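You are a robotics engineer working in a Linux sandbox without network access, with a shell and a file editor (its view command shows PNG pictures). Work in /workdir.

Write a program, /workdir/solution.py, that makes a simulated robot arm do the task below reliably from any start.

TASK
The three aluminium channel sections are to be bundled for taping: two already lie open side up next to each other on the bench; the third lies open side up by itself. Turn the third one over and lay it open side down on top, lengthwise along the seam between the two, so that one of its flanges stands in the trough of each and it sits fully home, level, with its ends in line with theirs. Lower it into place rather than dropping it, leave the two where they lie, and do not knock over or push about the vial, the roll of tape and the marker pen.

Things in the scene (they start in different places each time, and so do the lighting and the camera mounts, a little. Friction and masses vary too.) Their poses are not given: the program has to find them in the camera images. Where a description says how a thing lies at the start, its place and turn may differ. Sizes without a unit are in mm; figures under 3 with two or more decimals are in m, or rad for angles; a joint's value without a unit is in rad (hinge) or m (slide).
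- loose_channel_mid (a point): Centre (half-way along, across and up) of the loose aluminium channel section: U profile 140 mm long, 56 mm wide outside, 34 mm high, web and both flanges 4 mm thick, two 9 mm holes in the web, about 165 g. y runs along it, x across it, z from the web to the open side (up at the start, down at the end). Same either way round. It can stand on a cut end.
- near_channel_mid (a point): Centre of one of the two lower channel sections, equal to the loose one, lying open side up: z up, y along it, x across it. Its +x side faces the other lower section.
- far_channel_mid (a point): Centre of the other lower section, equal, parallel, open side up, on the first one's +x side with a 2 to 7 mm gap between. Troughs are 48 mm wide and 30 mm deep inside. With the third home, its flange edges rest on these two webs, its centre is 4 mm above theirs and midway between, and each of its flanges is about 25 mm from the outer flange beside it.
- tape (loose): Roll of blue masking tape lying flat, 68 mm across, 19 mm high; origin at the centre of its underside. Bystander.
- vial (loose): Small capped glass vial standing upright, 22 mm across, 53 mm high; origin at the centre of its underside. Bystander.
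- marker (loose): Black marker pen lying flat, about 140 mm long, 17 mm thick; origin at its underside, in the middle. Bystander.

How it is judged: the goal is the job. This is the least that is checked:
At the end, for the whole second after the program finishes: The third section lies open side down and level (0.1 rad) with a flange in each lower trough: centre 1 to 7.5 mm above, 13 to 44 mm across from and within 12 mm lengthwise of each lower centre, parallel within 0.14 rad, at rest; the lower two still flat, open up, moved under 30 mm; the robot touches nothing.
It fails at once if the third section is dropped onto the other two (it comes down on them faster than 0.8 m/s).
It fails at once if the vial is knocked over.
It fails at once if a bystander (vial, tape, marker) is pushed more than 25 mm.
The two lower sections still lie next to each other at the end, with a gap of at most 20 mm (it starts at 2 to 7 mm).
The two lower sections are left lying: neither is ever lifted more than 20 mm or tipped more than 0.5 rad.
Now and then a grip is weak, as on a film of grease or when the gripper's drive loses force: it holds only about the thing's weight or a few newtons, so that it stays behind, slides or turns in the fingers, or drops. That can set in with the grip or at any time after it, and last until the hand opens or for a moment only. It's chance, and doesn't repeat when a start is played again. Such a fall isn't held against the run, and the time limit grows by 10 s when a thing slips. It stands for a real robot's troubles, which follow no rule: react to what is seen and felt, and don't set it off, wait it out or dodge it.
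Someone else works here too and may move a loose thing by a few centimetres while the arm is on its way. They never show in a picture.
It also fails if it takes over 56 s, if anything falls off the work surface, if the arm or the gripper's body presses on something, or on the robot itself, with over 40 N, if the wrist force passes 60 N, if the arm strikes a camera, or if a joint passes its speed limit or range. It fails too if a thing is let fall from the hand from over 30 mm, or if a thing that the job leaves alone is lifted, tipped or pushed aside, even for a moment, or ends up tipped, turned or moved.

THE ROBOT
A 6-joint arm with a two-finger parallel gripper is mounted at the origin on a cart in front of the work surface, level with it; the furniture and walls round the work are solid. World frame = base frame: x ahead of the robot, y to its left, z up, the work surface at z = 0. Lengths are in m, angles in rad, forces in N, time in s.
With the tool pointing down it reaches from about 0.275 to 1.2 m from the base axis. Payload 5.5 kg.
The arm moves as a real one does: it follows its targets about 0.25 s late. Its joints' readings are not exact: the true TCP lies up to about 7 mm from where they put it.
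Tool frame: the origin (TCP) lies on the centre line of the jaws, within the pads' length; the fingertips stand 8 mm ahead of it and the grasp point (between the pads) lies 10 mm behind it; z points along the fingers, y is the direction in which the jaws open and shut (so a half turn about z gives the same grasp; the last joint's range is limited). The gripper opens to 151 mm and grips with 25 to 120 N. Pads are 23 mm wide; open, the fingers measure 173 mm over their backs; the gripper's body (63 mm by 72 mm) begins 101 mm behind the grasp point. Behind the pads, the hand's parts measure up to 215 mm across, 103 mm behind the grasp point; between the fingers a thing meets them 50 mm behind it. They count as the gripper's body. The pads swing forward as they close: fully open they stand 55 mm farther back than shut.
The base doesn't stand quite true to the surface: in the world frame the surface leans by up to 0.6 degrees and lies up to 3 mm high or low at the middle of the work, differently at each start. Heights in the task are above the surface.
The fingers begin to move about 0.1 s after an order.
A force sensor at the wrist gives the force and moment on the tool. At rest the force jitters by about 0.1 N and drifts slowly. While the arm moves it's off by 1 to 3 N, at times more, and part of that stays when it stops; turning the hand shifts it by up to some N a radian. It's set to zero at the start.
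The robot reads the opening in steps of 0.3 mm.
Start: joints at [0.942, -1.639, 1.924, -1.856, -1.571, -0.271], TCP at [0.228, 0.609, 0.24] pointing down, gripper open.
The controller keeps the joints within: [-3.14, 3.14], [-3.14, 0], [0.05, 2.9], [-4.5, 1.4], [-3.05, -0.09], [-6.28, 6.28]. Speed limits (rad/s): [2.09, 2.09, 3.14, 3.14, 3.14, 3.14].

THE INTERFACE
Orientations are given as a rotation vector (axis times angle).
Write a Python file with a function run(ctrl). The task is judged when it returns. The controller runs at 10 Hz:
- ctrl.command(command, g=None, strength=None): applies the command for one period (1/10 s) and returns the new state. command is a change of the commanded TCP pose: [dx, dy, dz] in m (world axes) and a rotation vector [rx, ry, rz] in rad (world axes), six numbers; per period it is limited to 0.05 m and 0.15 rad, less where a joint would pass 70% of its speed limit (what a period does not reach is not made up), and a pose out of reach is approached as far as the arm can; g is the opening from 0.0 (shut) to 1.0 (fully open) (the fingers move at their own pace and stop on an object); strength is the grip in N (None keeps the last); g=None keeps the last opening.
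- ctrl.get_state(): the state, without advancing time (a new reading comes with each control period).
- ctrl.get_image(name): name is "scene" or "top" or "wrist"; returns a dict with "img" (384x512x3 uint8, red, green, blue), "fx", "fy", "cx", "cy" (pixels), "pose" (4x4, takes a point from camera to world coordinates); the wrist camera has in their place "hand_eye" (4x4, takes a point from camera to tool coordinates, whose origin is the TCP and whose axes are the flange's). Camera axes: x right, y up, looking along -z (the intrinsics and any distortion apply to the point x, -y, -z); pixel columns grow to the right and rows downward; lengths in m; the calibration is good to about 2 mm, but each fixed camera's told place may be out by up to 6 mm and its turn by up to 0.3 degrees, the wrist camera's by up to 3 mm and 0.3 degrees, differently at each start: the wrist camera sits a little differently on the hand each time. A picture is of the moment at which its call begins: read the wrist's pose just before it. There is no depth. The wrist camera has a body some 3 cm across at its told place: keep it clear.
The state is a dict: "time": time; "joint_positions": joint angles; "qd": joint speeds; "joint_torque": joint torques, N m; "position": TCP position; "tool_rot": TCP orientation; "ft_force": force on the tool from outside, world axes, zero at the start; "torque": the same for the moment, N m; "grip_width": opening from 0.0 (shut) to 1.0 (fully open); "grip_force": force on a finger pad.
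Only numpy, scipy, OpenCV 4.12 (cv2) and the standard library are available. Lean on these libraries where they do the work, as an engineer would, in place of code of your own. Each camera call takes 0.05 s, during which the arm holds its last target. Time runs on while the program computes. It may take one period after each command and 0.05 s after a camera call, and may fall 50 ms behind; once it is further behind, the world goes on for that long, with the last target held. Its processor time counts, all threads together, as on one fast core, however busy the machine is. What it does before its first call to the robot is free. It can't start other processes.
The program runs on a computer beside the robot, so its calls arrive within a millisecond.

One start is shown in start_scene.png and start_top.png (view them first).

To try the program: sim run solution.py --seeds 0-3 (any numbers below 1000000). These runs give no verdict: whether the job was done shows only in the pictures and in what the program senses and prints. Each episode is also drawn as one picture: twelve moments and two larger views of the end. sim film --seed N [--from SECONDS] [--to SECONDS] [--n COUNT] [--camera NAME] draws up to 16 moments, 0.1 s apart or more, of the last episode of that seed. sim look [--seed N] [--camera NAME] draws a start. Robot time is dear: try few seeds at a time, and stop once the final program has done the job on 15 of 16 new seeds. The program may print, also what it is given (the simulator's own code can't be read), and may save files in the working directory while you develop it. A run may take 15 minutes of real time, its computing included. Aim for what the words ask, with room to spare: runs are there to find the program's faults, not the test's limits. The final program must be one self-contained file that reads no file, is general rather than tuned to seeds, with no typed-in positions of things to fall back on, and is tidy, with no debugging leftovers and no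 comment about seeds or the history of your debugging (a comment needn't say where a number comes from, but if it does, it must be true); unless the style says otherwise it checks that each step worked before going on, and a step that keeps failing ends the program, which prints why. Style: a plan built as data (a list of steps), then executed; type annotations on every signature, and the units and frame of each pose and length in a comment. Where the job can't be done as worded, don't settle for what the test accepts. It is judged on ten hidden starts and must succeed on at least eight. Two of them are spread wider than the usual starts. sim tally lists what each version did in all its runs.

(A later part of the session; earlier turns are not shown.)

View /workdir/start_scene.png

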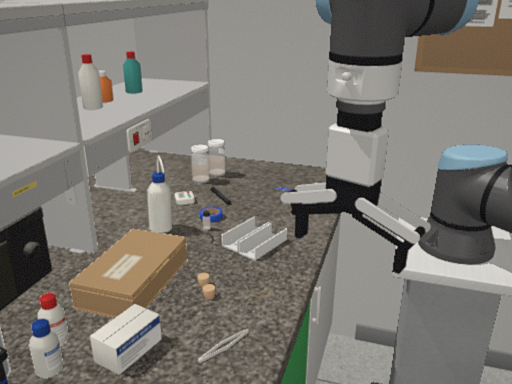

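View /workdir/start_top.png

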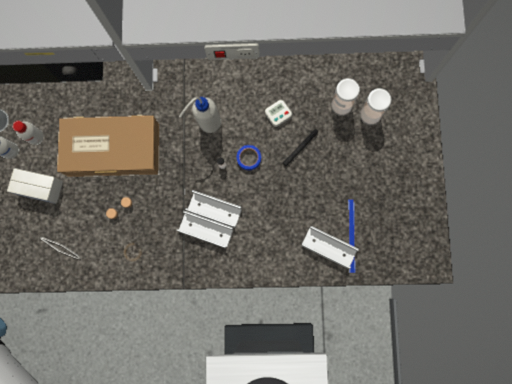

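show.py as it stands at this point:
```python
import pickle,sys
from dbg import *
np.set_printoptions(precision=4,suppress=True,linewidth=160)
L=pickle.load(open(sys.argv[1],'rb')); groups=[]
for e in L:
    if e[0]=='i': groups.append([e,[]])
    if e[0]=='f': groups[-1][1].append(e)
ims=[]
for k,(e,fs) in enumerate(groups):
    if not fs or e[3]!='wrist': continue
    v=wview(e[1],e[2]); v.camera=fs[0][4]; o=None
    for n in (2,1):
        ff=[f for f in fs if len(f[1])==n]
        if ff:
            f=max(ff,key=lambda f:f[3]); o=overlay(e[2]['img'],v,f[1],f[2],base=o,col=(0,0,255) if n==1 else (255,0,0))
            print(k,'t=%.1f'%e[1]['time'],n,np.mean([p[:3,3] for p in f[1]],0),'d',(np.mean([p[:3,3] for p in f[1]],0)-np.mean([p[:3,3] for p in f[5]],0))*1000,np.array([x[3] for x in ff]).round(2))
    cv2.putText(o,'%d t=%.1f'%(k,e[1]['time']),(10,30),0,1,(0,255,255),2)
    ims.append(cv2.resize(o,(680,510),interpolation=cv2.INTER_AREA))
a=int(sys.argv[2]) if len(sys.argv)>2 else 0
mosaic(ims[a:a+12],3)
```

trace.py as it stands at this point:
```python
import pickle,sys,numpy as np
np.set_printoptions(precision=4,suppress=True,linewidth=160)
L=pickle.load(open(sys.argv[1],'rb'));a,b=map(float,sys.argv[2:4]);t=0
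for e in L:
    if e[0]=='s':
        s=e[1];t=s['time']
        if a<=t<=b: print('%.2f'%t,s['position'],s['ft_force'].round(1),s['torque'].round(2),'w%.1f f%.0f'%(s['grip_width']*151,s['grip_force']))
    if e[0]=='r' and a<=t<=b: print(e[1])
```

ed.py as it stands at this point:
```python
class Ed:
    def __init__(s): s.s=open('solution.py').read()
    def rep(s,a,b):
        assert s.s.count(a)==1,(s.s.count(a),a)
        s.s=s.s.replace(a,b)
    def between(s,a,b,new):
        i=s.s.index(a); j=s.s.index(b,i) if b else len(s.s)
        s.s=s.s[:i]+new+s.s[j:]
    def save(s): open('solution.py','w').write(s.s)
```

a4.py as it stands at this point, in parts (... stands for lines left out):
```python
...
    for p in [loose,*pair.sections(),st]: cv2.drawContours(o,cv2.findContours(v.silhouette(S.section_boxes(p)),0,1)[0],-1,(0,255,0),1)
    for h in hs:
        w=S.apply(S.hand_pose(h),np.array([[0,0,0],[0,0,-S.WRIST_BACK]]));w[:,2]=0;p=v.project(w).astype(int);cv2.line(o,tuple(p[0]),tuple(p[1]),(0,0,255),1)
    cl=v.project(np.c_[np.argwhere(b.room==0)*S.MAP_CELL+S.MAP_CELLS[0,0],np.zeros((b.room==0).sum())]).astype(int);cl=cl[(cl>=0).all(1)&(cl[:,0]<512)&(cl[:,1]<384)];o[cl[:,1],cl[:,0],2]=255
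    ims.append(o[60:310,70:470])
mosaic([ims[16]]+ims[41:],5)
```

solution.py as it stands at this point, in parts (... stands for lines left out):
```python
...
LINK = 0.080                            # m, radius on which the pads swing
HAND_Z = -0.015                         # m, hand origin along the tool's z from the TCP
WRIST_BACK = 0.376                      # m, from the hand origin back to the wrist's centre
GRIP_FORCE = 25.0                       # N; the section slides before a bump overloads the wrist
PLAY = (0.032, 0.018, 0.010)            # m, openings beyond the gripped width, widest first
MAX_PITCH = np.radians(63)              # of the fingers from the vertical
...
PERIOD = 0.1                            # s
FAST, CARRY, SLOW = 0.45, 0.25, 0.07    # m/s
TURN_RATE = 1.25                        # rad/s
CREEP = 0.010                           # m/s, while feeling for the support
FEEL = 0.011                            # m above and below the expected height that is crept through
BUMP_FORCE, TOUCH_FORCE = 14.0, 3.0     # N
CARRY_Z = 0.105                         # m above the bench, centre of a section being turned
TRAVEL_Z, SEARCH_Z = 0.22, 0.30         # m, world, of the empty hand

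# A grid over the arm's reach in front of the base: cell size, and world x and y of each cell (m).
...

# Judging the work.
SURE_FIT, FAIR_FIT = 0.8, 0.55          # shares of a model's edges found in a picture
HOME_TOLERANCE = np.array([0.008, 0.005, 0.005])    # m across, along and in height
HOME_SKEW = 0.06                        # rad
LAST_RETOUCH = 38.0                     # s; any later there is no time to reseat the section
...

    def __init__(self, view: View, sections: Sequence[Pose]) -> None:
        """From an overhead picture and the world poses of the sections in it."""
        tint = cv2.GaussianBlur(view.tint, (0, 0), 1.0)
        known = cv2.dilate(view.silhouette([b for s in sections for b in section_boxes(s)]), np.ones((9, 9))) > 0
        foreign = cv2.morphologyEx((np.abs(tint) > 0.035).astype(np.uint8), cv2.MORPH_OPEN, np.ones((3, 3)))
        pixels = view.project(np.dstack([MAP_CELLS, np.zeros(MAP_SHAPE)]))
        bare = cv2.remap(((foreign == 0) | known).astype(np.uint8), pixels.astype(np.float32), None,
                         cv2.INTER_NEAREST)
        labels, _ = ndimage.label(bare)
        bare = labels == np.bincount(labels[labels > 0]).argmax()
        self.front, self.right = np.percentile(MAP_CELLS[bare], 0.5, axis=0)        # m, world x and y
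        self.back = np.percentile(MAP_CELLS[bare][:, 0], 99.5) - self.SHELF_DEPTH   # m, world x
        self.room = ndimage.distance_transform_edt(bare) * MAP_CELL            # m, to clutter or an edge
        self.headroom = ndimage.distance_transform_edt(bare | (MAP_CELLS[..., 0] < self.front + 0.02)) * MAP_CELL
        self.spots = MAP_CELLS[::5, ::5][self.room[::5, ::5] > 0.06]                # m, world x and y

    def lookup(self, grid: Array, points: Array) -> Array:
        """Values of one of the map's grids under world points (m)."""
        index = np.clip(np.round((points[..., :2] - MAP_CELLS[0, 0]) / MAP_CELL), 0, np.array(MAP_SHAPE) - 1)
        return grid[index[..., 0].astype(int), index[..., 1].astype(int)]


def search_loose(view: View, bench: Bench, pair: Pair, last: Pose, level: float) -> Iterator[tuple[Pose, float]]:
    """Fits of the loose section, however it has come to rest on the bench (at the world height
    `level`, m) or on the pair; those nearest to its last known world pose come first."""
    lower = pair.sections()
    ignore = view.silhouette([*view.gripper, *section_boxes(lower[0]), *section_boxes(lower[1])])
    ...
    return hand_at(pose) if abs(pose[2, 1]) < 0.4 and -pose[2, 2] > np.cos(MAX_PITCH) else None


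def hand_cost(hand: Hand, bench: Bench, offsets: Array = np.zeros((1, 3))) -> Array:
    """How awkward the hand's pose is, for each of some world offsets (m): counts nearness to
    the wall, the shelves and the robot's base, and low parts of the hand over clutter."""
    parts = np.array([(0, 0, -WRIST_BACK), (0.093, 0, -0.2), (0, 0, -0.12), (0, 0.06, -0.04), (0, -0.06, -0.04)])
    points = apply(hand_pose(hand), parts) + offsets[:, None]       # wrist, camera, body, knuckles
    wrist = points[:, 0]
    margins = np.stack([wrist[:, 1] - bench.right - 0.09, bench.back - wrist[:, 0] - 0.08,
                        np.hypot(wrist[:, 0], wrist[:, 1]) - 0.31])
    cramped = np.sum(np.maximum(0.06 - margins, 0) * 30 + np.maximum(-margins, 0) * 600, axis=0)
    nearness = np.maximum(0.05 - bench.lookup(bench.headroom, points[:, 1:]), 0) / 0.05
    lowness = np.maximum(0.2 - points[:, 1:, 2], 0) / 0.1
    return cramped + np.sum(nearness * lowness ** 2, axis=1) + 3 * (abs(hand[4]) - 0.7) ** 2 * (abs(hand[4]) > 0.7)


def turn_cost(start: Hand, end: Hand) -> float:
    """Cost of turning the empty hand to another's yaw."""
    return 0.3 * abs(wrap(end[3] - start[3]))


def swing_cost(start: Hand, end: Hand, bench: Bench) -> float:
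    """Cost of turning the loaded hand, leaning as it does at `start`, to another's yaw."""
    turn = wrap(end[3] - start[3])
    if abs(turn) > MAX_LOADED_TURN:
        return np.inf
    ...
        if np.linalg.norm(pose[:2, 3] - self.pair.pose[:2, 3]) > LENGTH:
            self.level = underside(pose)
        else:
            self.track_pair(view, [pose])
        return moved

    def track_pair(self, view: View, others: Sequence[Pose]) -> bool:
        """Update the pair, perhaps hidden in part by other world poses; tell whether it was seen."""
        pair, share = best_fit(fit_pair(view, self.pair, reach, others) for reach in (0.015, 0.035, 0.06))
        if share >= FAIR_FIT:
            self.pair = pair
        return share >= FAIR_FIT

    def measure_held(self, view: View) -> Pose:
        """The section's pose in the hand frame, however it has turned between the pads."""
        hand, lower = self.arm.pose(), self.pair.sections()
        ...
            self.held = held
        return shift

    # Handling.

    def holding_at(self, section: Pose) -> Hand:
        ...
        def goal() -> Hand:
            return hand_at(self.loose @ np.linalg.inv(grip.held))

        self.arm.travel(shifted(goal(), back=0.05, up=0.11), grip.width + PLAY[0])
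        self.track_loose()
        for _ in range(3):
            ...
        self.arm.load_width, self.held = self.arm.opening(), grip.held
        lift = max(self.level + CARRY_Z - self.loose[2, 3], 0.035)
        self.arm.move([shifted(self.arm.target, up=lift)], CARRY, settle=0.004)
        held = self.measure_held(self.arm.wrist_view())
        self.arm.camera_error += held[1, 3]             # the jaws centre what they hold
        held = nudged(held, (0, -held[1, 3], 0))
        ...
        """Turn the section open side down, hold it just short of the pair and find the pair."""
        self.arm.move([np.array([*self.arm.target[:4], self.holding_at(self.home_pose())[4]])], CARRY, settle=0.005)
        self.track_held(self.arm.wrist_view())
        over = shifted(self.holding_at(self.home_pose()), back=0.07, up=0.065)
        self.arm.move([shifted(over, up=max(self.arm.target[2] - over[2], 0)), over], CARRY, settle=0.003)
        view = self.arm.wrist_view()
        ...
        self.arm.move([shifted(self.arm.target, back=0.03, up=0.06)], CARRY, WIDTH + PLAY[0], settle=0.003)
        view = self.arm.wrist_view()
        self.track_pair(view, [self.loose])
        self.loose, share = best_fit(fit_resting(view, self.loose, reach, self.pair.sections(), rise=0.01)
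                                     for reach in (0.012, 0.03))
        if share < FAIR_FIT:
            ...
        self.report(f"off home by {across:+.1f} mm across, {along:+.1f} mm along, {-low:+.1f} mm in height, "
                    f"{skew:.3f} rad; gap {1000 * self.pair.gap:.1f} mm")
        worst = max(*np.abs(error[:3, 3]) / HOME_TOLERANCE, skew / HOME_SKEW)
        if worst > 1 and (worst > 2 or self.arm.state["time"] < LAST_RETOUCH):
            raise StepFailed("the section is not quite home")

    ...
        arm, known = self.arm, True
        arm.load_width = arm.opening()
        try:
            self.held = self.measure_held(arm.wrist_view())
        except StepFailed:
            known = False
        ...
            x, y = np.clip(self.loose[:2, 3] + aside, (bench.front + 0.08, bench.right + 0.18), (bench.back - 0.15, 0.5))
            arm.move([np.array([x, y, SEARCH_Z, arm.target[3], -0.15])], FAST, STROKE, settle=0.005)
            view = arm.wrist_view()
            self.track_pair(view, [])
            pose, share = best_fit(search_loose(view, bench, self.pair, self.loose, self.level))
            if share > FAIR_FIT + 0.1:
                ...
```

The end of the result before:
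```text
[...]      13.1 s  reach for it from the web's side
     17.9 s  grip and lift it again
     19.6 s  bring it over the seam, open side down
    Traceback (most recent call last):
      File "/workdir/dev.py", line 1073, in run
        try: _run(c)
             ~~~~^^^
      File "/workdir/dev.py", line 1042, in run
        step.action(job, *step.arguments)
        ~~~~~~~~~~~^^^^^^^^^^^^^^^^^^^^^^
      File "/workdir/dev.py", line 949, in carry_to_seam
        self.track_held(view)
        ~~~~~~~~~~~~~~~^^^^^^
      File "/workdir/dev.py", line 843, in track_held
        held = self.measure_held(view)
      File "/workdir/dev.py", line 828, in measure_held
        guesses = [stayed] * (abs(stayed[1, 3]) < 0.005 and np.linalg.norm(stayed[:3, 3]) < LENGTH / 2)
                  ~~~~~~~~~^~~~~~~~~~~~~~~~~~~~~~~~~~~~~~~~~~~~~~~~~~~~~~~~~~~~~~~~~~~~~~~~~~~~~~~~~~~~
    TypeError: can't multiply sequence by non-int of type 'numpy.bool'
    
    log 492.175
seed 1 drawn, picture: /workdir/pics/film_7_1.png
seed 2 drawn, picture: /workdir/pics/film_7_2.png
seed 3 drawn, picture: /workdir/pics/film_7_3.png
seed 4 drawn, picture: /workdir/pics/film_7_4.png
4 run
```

```bash
cd /workdir; wc -l solution.py; sed -i "s/key='%.3f'%_LOG\[0\]\[2\]\['fx'\]/key='%04d'%(int(abs(_LOG[0][2]['pose'][0,3])*1e6)%10000)/" harness.txt; python3 show.py data/b_492.175.pkl; python3 trace.py data/b_492.175.pkl 10.5 12.3;  python3 trace.py data/b_492.175.pkl 17.8 19; python3 trace.py data/b_492.175.pkl 4.5 5.8
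```

View /workdir/m.png

View /workdir/pics/film_7_2.png

```text
1047 solution.py
1 t=3.9 1 [0.5527 0.2373 0.0243] d [ 13.3667 -11.9404   6.6801] [1.]
2 t=4.9 1 [0.5534 0.2379 0.0236] d [ 0.6639  0.5862 -0.6735] [1.]
3 t=8.3 1 [0.553  0.2393 0.1069] d [-0.6198  1.5382 -0.9449] [0.99]
4 t=10.7 1 [0.5249 0.2001 0.1064] d [ 0.1202  0.1655 -0.017 ] [0.98]
5 t=11.5 1 [0.5249 0.2    0.0885] d [0.0157 0.0184 0.0002] [0.97]
6 t=16.8 1 [0.5245 0.1977 0.0757] d [-1.1376 -2.3259  2.6498] [0.95]
7 t=17.5 1 [0.5246 0.1973 0.0759] d [ 0.1021 -0.3311  0.1983] [0.97]
8 t=21.2 1 [0.5247 0.1988 0.1076] d [-0.0085  1.5162 -0.8286] [0.9]
9 t=23.0 1 [0.5238 0.1844 0.0957] d [ 0.0638 -0.0353 -0.7563] [1.]
10 t=24.8 2 [ 0.5128 -0.1542  0.0167] d [-1.5917 -2.908  -0.4386] [0.98]
10 t=24.8 1 [ 0.5269 -0.0805  0.0852] d [ 0.3471 -0.2339 -1.4805] [0.82]
11 t=25.8 1 [ 0.5132 -0.153   0.0651] d [ 0.3503  0.003  -0.6818] [0.98]
12 t=26.9 1 [ 0.513  -0.1543  0.0316] d [ 0.3224 -0.2233 -1.1346] [1.]
13 t=30.2 2 [ 0.5132 -0.1526  0.0195] d [0.443  1.5332 2.7819] [0.98]
13 t=30.2 1 [ 0.5138 -0.1493  0.0288] d [0.2361 5.3889 7.6687] [0.73 0.76]
14 t=31.8 2 [ 0.512  -0.1545  0.0253] d [-1.2767 -1.8768  5.8298] [0.64 0.66 0.64]
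14 t=31.8 1 [ 0.5122 -0.1543  0.0284] d [ 0.267   0.183  -0.8533] [0.96 0.69 0.28 0.32 0.36 0.31 0.25 0.23 0.17 0.16]
15 t=33.4 2 [ 0.5121 -0.155   0.0223] d [ 0.1719 -0.4453 -2.9801] [0.99]
15 t=33.4 1 [ 0.5126 -0.1556  0.0287] d [ 0.3833 -1.2604  0.2392] [1.]
16 t=34.3 2 [ 0.5124 -0.155   0.0217] d [ 0.2167 -0.0319 -0.6351] [0.98]
16 t=34.3 1 [ 0.5129 -0.1551  0.0261] d [ 0.2468  0.5133 -2.6275] [0.94]
17 t=39.7 1 [ 0.513  -0.1541  0.1041] d [ 0.1581  0.9701 -3.3638] [0.95]
18 t=40.0 1 [ 0.5129 -0.1541  0.1069] d [ 0.1242  0.0031 -0.1675] [0.96]
19 t=40.7 2 [ 0.5124 -0.1549  0.0192] d [ 0.0617  0.1316 -2.4565] [0.99]
19 t=40.7 1 [ 0.5128 -0.1513  0.0923] d [-0.055  -0.11    0.0295] [0.98]
20 t=41.4 1 [ 0.5123 -0.1548  0.0697] d [ 0.0096 -0.2325  0.5619] [0.94]
21 t=42.5 1 [ 0.5115 -0.1569  0.0374] d [-0.7194 -2.1576  2.1011] [0.9]
22 t=43.3 1 [ 0.5123 -0.1552  0.0676] d [ 0.0207 -0.3787  0.4476] [0.89]
23 t=44.4 1 [ 0.5122 -0.1547  0.0353] d [ 0.0102  0.003  -0.019 ] [0.9]
24 t=47.6 2 [ 0.5123 -0.1545  0.0216] d [-0.0903  0.3382  2.3632] [1.]
24 t=47.6 1 [ 0.5124 -0.1536  0.0291] d [-0.201   1.3611  1.4407] [1.]
10.56 [0.5248 0.2013 0.0982] [-0.3 -0.2 -2.3] [ 3.09 -0.    0.01] w55.3 f27
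10.66 [0.5248 0.2013 0.0982] [-0.1 -0.2 -2.5] [3.09 0.   0.01] w55.3 f27
10.81 [0.5249 0.2014 0.0982] [-0.2 -0.1 -2.1] [ 3.06 -0.01  0.02] w55.3 f27
10.91 [0.5249 0.2014 0.0974] [-0.2 -0.6 -1.7] [ 3.04 -0.    0.01] w55.3 f27
11.01 [0.525  0.2014 0.0952] [ 0.  -0.7 -1.5] [ 3.03 -0.    0.01] w55.3 f27
11.11 [0.525  0.2014 0.0914] [-1.   0.2 -1.3] [3.07 0.01 0.01] w55.3 f27
11.21 [0.5249 0.2014 0.0871] [-0.  -0.3 -1.5] [3.12 0.   0.01] w55.3 f27
11.31 [0.5249 0.2013 0.0836] [-0.5 -0.3 -1.8] [ 3.14 -0.    0.01] w55.3 f27
11.41 [0.5248 0.2013 0.0815] [-0.2 -0.3 -1.7] [3.12 0.01 0.01] w55.3 f27
11.51 [0.5249 0.2013 0.0804] [-0.3 -0.3 -2. ] [ 3.1  -0.01  0.02] w55.3 f27
11.66 [0.5249 0.2014 0.0796] [-0.4 -0.1 -2. ] [ 3.09 -0.    0.01] w55.3 f27
11.76 [0.5249 0.2014 0.0794] [-0.1 -0.1 -1.9] [3.08 0.   0.01] w55.3 f27
11.86 [0.5249 0.2014 0.079 ] [-0.  -0.4 -1.8] [3.08 0.   0.01] w55.3 f27
11.96 [0.5249 0.2014 0.0784] [-0.1 -0.1 -1.5] [3.08 0.01 0.  ] w55.3 f27
12.06 [0.5249 0.2014 0.0775] [ 0.  -0.3 -2. ] [3.09 0.01 0.01] w55.3 f27
12.16 [0.5249 0.2014 0.0766] [-0.   0.1 -2.2] [3.09 0.   0.01] w55.3 f27
12.26 [0.5249 0.2014 0.0757] [ 0.1 -0.4 -2.1] [3.08 0.01 0.01] w55.3 f27
17.86 [0.5248 0.1784 0.1649] [-0.8  0.   1.5] [-2.38 -0.01 -0.01] w88.0 f0
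17.96 [0.525  0.1802 0.1569] [-0.6 -0.6  0.4] [-2.41 -0.01 -0.01] w88.0 f0
18.06 [0.525  0.1827 0.1461] [ 0.2 -0.8  1.1] [-2.43 -0.01 -0.01] w88.0 f0
18.16 [0.5251 0.1855 0.1339] [ 0.8 -0.7  0.1] [-2.45 -0.01  0.  ] w88.0 f0
18.26 [0.5251 0.1884 0.1211] [0.7 0.2 0.8] [-2.49  0.   -0.01] w88.0 f0
18.36 [0.525  0.1913 0.109 ] [ 0.1 -0.3  0.1] [-2.52 -0.   -0.  ] w88.0 f0
18.46 [0.5249 0.1936 0.0995] [ 0.   0.6 -0.1] [-2.54 -0.01 -0.01] w88.0 f0
18.56 [0.5247 0.1952 0.0931] [-0.2  0.7 -0.9] [-2.51 -0.    0.  ] w88.0 f0
18.66 [0.5246 0.196  0.0892] [-0.1 -0.5  0.1] [-2.48  0.    0.01] w88.0 f0
18.76 [0.5247 0.1964 0.0863] [-0.2  0.3  0.1] [-2.45  0.   -0.01] w88.0 f0
18.86 [0.5247 0.1966 0.0834] [0.2 0.4 0.1] [-2.46  0.01 -0.  ] w88.0 f0
18.96 [0.5247 0.1967 0.0802] [-0.   0.7  0.1] [-2.45 -0.   -0.01] w88.0 f0
4.56 [0.5493 0.2226 0.0791] [ 0.6  0.5 -1. ] [-2.14  0.08 -0.03] w88.0 f0
4.66 [0.5506 0.2247 0.072 ] [-0.1 -0.1  0.1] [-2.11  0.08 -0.  ] w88.0 f0
4.76 [0.5514 0.2259 0.0683] [ 0.3  0.1 -0.2] [-2.09  0.09 -0.01] w88.0 f0
4.86 [0.5518 0.2265 0.0664] [ 0.5 -0.2 -0.4] [-2.08  0.09 -0.  ] w88.0 f0
5.01 [0.5521 0.2269 0.0652] [ 0.1 -0.6 -0.2] [-2.07  0.1   0.01] w88.0 f0
5.11 [0.5524 0.2281 0.0638] [ 0.2 -1.3 -0.3] [-2.08  0.09  0.01] w88.0 f0
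5.21 [0.5528 0.2313 0.0605] [-0.4 -1.1 -0.3] [-2.08  0.1  -0.  ] w88.0 f0
5.31 [0.5532 0.2359 0.0557] [-0.4  0.4 -1.2] [-2.06  0.1  -0.  ] w88.0 f0
5.41 [0.5534 0.2406 0.0509] [-1.1  1.  -0.2] [-2.07  0.1   0.  ] w88.0 f0
5.51 [0.5536 0.2439 0.0476] [-1.3  0.  -0.1] [-2.05  0.09 -0.  ] w88.0 f0
5.61 [0.5537 0.2457 0.0454] [-0.5  0.3  0.2] [-2.04  0.1  -0.  ] w88.0 f0
5.71 [0.5538 0.2467 0.0434] [ 0.4 -0.4  0.5] [-2.04  0.09  0.01] w88.0 f0
```

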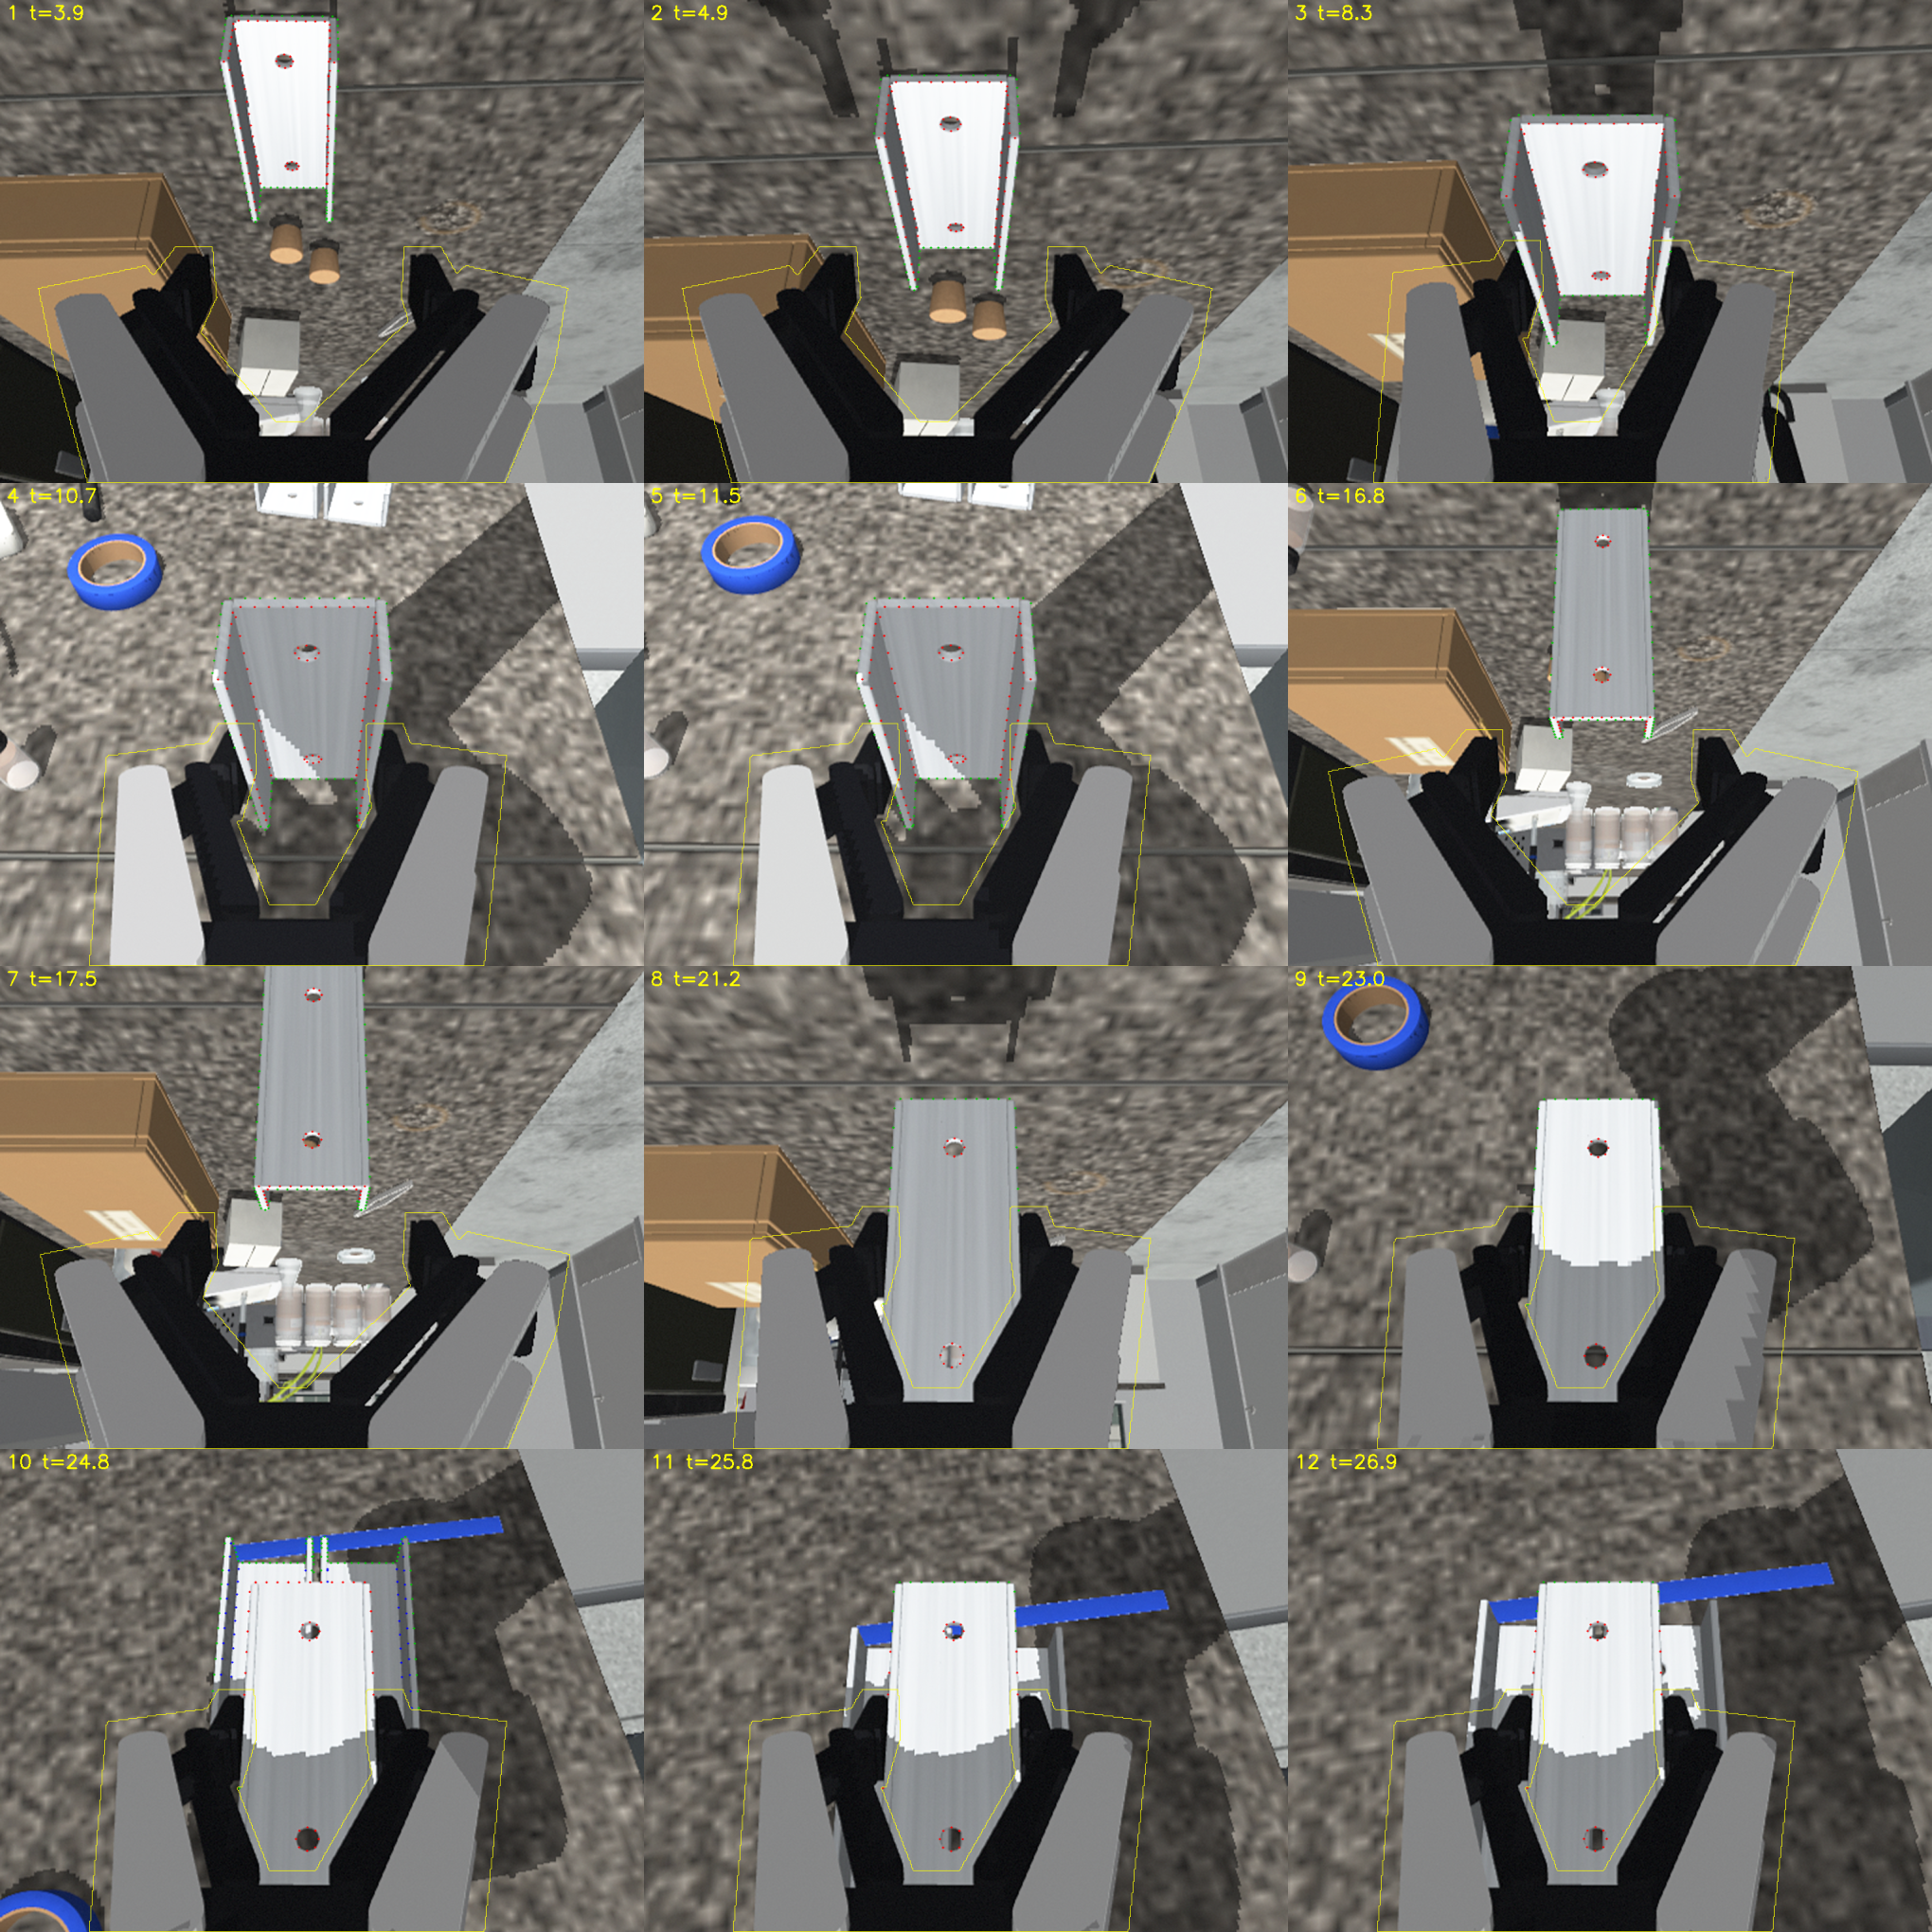

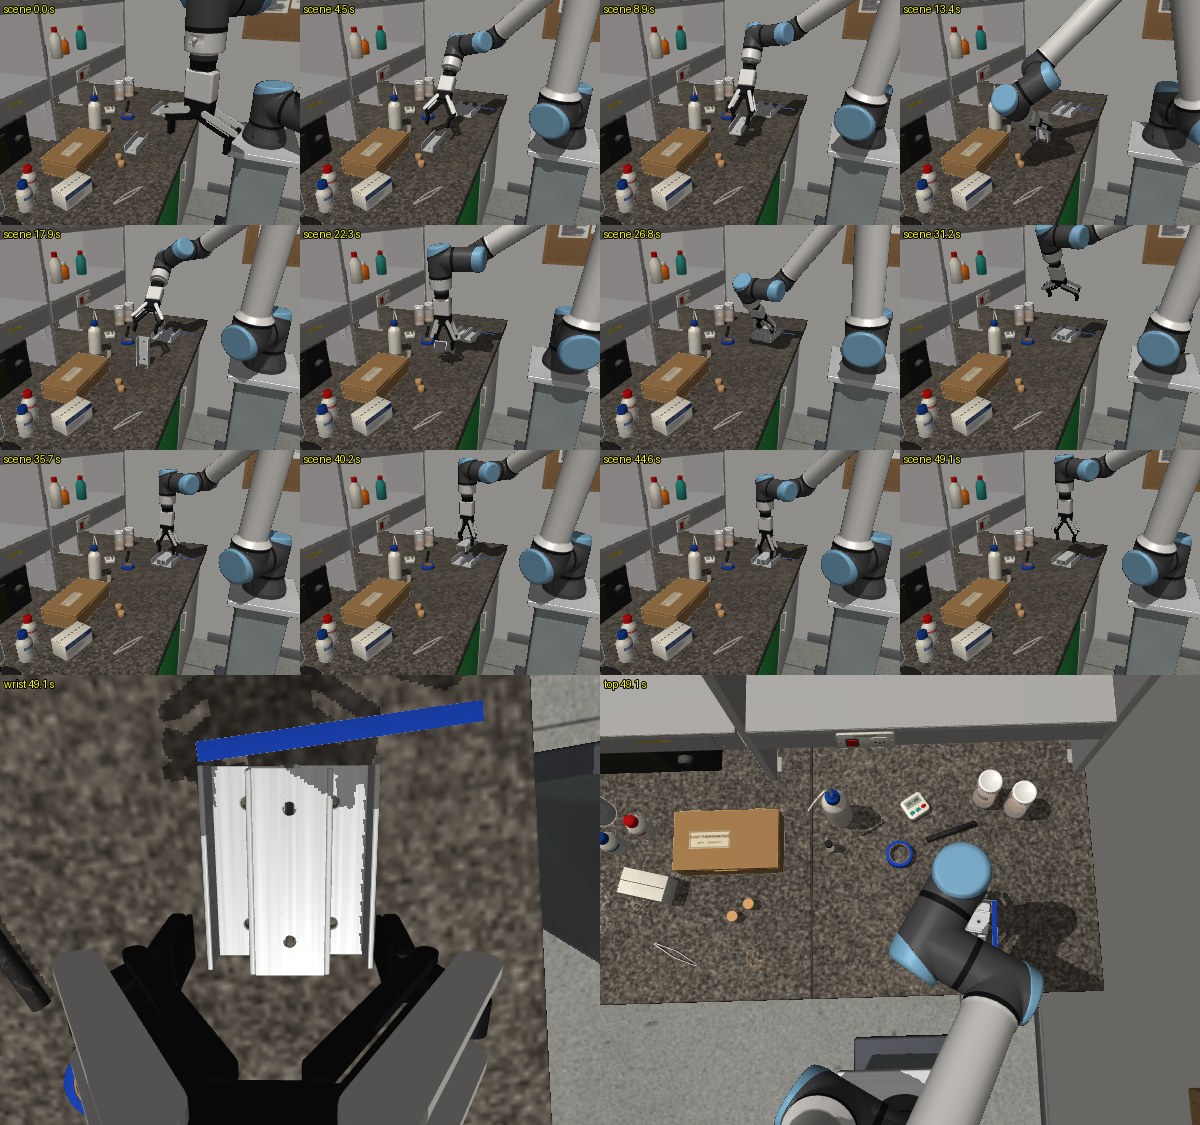

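```bash
cd /workdir; python3 - <<'E'
from ed import Ed
e=Ed()
e.rep("CREEP = 0.010 ","CREEP = 0.008 ")
e.rep("FEEL = 0.011 ","FEEL = 0.009 ")
e.rep("HOME_TOLERANCE = np.array([0.008, 0.005, 0.005])    # m across, along and in height","HOME_TOLERANCE = (0.007, 0.005)         # m across and along")
e.between('''        tint = cv2.GaussianBlur(view.tint''',"    def lookup(",'''        pixels = view.project(np.dstack([MAP_CELLS, np.zeros(MAP_SHAPE)]))
        tint = cv2.GaussianBlur(view.tint, (0, 0), 1.0)
        known = view.silhouette([box for pose in sections for box in section_boxes(pose)])
        foreign = cv2.morphologyEx((np.abs(tint) > 0.03).astype(np.uint8), cv2.MORPH_OPEN, np.ones((3, 3)))
        foreign[cv2.dilate(known, np.ones((9, 9))) > 0] = 0
        blue = cv2.dilate((tint > 0.3).astype(np.uint8), np.ones((7, 7)))      # tape, which lies low
        foreign, blue = (sample(mask.astype(np.float32), pixels) > 0.3 for mask in (foreign, blue))
        labels, _ = ndimage.label(~foreign & np.all((pixels > 0) & (pixels < view.grey.shape[::-1]), axis=-1))
        bare = labels == np.bincount(labels[labels > 0]).argmax()
        self.front, self.right = np.percentile(MAP_CELLS[bare], 0.5, axis=0)        # m, world x and y
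        self.back = np.percentile(MAP_CELLS[bare][:, 0], 99.5) - self.SHELF_DEPTH   # m, world x
        standing = foreign & ~blue & (MAP_CELLS[..., 0] > self.front + 0.02)
        joined = ndimage.binary_closing(standing, iterations=2)
        bulky = ndimage.binary_propagation(ndimage.binary_erosion(joined, iterations=5), mask=joined)
        # Distances (m) to anything or an edge, to whatever stands up, and to what may be tall.
        self.room, self.to_standing, self.to_bulky = (ndimage.distance_transform_edt(free) * MAP_CELL
                                                      for free in (bare, ~standing, ~bulky))
        self.spots = MAP_CELLS[::5, ::5][self.room[::5, ::5] > 0.06]                # m, world x and y

''')
e.between("def hand_cost(","def turn_cost(",'''def hand_cost(hand: Hand, bench: Bench, offsets: Array = np.zeros((1, 3))) -> Array:
    """How awkward a hand is at each of some world offsets (m): counts the arm's nearness to the
    wall, the shelves and its base as it draws back, and low parts of the hand near clutter."""
    pose = hand_pose(hand)
    wrist = shifted(hand, back=LOOK_BACK)[:3] - WRIST_BACK * pose[:3, 2] + offsets
    radius = np.maximum(np.hypot(wrist[:, 0], wrist[:, 1]), SHOULDER_OFFSET)
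    base_angle = np.arctan2(wrist[:, 1], wrist[:, 0]) - np.arcsin(SHOULDER_OFFSET / radius)
    left = np.c_[-np.sin(base_angle), np.cos(base_angle), np.zeros(len(wrist))]
    inward = left @ np.cross(np.eye(3), pose[:3, 2])
    forearm_y = wrist[:, 1] + 0.12 * inward[:, 1] / np.linalg.norm(inward, axis=1) - 0.19 * left[:, 1]
    margins = np.stack([wrist[:, 1] - bench.right - 0.055, forearm_y - bench.right - 0.035,
                        bench.back - wrist[:, 0] - 0.07, radius - 0.28])
    cost = np.sum(np.maximum(0.04 - margins, 0) * 30 + np.maximum(-margins, 0) * 600, axis=0)
    centres = apply(pose, HAND_BALLS[:, :3]) + offsets[:, None]
    for distances, height in ((bench.to_standing, 0.075), (bench.to_bulky, 0.2)):
        near = np.clip(1 - (bench.lookup(distances, centres) - HAND_BALLS[:, 3]) / 0.025, 0, 1.5)
        low = np.clip((height - centres[..., 2] + HAND_BALLS[:, 3]) / 0.03, 0, 1)
        cost += 3 * np.sum(near * low, axis=1)
    return cost + 3 * max(abs(hand[4]) - 0.7, 0) ** 2


''')
e.rep("GRIP_FORCE = 25.0 ",'''SHOULDER_OFFSET = 0.174                 # m, of the wrist's centre from the arm's plane
HAND_BALLS = np.array([                 # centre (hand frame) and radius, m
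    (0.093, 0, -0.2, 0.025),            # camera
    (0, 0, -0.12, 0.04), (0, 0, -0.24, 0.05),                   # body
    (0, 0.066, -0.048, 0.018), (0, -0.066, -0.048, 0.018)])     # knuckles
GRIP_FORCE = 25.0 ''')
e.rep("TRAVEL_Z, SEARCH_Z","LOOK_BACK = 0.06                        # m by which a leaning hand stands back to look\nTRAVEL_Z, SEARCH_Z") if False else None
e.rep("TRAVEL_Z, SEARCH_Z = 0.22","LOOK_BACK = 0.055                       # m by which a leaning hand stands back to look\nTRAVEL_Z, SEARCH_Z = 0.22")
e.rep("shifted(goal(), back=0.05, up=0.11)","shifted(goal(), back=LOOK_BACK, up=0.11)")
e.rep("back=0.07, up=0.065","back=LOOK_BACK, up=0.055")
e.rep('''others: Sequence[Pose]) -> bool:
        """Update the pair, perhaps hidden in part by other world poses; tell whether it was seen."""''','''others: Sequence[Pose], enough: float = FAIR_FIT) -> bool:
        """Update the pair, perhaps hidden in part by other world poses; tell whether it was seen."""''')
e.rep('''        if share >= FAIR_FIT:
            self.pair = pair
        return share >= FAIR_FIT''','''        if share >= enough:
            self.pair = pair
        return share >= enough''')
e.rep("self.track_pair(view, [])","self.track_pair(view, [], SURE_FIT)")
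e.rep("self.track_pair(view, [pose])","self.track_pair(view, [pose], SURE_FIT)")
e.between("    def measure_held(","    # Handling.",'''    def measure_held(self, view: View) -> tuple[Pose, float]:
        """The section's pose in the hand frame, however it has turned between the pads, and
        the share of its edges found."""
        hand, lower = self.arm.pose(), self.pair.sections()
        held, share = fit_held(view, hand, self.held, 0.010, lower)
        if share < SURE_FIT:
            stayed = np.linalg.inv(hand) @ self.loose
            guesses = [stayed] if abs(stayed[1, 3]) < 0.005 and np.linalg.norm(stayed[:3, 3]) < LENGTH / 2 else []
            turns = (0, 1, -1) if share > FAIR_FIT else (0, 1, -1, 2, -2, 3, -3, 4, -4)
            guesses += [pose_of(rotvec=(0, 0.4 * turn, 0)) @ self.held for turn in turns]
            other, _ = best_fit((fit_held(view, hand, guess, 0.03, lower) for guess in guesses), 0.9)
            other, other_share = fit_held(view, hand, other, 0.008, lower)
            if other_share > share + 0.1:
                held, share = other, other_share
        if share < FAIR_FIT:
            raise StepFailed("the section cannot be made out in the hand")
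        return held, share

    def has_shifted(self, held: Pose, slide: float) -> bool:
        """Whether a pose in the hand frame has turned, or slid by over `slide` (m), from the known one."""
        change = np.linalg.inv(self.held) @ held
        return np.linalg.norm(change[:3, 3]) > slide or Rotation.from_matrix(change[:3, :3]).magnitude() > 0.06

    def track_held(self, view: View) -> bool:
        """Take note if the section has shifted in the fingers; tell whether it has."""
        unchanged = share_found(view, [self.arm.pose() @ self.held], self.pair.sections())
        if unchanged > 0.9:
            return False
        held, share = self.measure_held(view)
        if share < unchanged + 0.12 or not self.has_shifted(held, 0.003):
            return False
        self.report("the section has shifted in the fingers")
        self.held = held
        return True

''')
e.rep("        held = self.measure_held(self.arm.wrist_view())","        held, _ = self.measure_held(self.arm.wrist_view())")
e.rep("self.held = self.measure_held(arm.wrist_view())","self.held, _ = self.measure_held(arm.wrist_view())")
e.between("        self.loose, share = best_fit(fit_resting(view, self.loose, reach, self.pair","        if worst > 1",'''        home = self.pair.home()
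        seated = nudged(home, (*(self.loose[:2, 3] - home[:2, 3]), 0))
        pose, share = best_fit(fit_resting(view, seated, reach, self.pair.sections(), rise=0.0005)
                               for reach in (0.01, 0.025))
        if share < FAIR_FIT or abs(self.loose[2, 3] - home[2, 3]) > 2 * FEEL:
            raise StepFailed("the section is not seated in the troughs")
        self.loose, error = pose, np.linalg.inv(home) @ pose
        skew = abs(np.arctan(error[1, 0] / error[0, 0]))
        self.report(f"off home by {1000 * error[0, 3]:+.1f} mm across, {1000 * error[1, 3]:+.1f} mm along and "
                    f"{skew:.3f} rad; the gap is {1000 * self.pair.gap:.1f} mm")
        worst = max(*np.abs(error[:2, 3]) / HOME_TOLERANCE, skew / HOME_SKEW)
''')
e.save()
E
python3 - <<'E'
s=open('/workdir/a4.py').read()
i=s.index("    cl=v.project"); j=s.index("    ims.append")
s=s[:i]+'''    for g,c in ((b.to_standing,(0,0,255)),(b.to_bulky,(255,0,255))):
        cl=v.project(np.c_[S.MAP_CELLS[g==0],np.zeros((g==0).sum())]).astype(int);cl=cl[(cl>=0).all(1)&(cl[:,0]<512)&(cl[:,1]<384)];o[cl[:,1],cl[:,0]]=c
'''+s[j:]
open('/workdir/a4.py','w').write(s)
E
python3 a4.py | awk '{print $1, $(NF-4),$(NF-3),$(NF-2),$(NF-1),$NF}' | paste - - - -
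```

View /workdir/m.png

```text
100 [0. 0.09 0. 0.09] 0.66	101 0. 0.09 0. ] 0.65	102 0.09 0.09 0. ] 0.62	103 0.15 0.09 0. ] 0.68
104 [0. 0.09 0.36 0.03] 0.65	105 0. 0.09 0. ] 0.62	106 0.08 0.09 0. ] 0.69	107 0.09 0.09 0. ] 0.64
108 0. 0.09 0. ] 0.61	109 0.09 0.09 0. ] 0.55	110 0. 0.09 0. ] 0.66	111 0.09 0.09 0. ] 0.58
112 0. 0.09 0. ] 0.62	113 0.09 0.36 0. ] 0.62	114 0. 0.09 0. ] 0.61	115 [0.09 0. 0. 1.37] 0.61
116 0.09 0.09 0. ] 0.63	117 0. 0.09 0. ] 0.63	118 0. 0.09 0. ] 0.67	119 0.09 0.09 0. ] 0.63
120 0. 0.09 0. ] 0.63	121 0. 0.09 0. ] 0.64	122 0. 0.09 0. ] 0.65	123 0. 0.09 0. ] 0.56
124 0. 0.09 0. ] 0.61	125 0.36 0.09 0. ] 0.64	126 [0. 0.09 0.09 0.05] 0.67	127 [0. 0.09 0.09 0.49] 0.66
128 0. 0.09 0. ] 0.63	129 0.31 0.09 0. ] 0.57	130 0. 0.09 0. ] 0.62	131 0. 0.09 0. ] 0.56
132 0. 0.09 0. ] 0.59	133 0. 0.09 0. ] 0.61	134 0. 0.09 0. ] 0.62	135 0. 0.09 0. ] 0.62
136 0.09 0.09 0. ] 0.57	137 0. 0.09 0. ] 0.62	138 0.09 0.09 0. ] 0.64	139 0.09 0.09 0. ] 0.59
140 [0. 0.09 0.09 0.03] 0.57	141 0.09 0.09 0. ] 0.61	142 0. 0.09 0. ] 0.57	143 0.09 0.09 0. ] 0.56
144 0. 0.09 0. ] 0.62	145 [0. 0.09 0.36 0.28] 0.56	146 0. 0.09 0. ] 0.61	147 0.09 0.09 0. ] 0.57
148 0. 0.09 0. ] 0.52	149 0.09 0.36 0. ] 0.59	150 0. 0.09 0. ] 0.61	151 0. 0.09 0. ] 0.59
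152 0.01 0.09 0. ] 0.65	153 0.09 0.09 0. ] 0.58	154 0. 0.09 0. ] 0.61	155 0. 0.09 0. ] 0.52
156 0. 0.09 0. ] 0.62	157 0. 0.09 0. ] 0.61	158 0. 0.09 0. ] 0.58	159 0. 0.09 0. ] 0.62
160 0. 0.09 0. ] 0.61	161 0.01 0.09 0. ] 0.61	162 0.15 0.09 0. ] 0.54	163 0.09 0.09 0. ] 0.63
164 0. 0.09 0. ] 0.47	165 0.09 0.09 0. ] 0.47	166 0. 0.09 0. ] 0.56	167 0. 0.09 0. ] 0.59
168 0.09 0.09 0. ] 0.56	169 0. 0.09 0. ] 0.57	170 0. 0.09 0. ] 0.57	171 0.09 0.09 0. ] 0.57
172 0.05 0.09 0. ] 0.60	173 0. 0.09 0. ] 0.63	174 [0.09 0. 0.36 0.85] 0.66	175 0. 0.09 0. ] 0.62
176 0.09 0.09 0. ] 0.63	177 0. 0.36 3. ] 0.61	178 0. 0.09 0. ] 0.63	179 0. 0.09 0. ] 0.56
```

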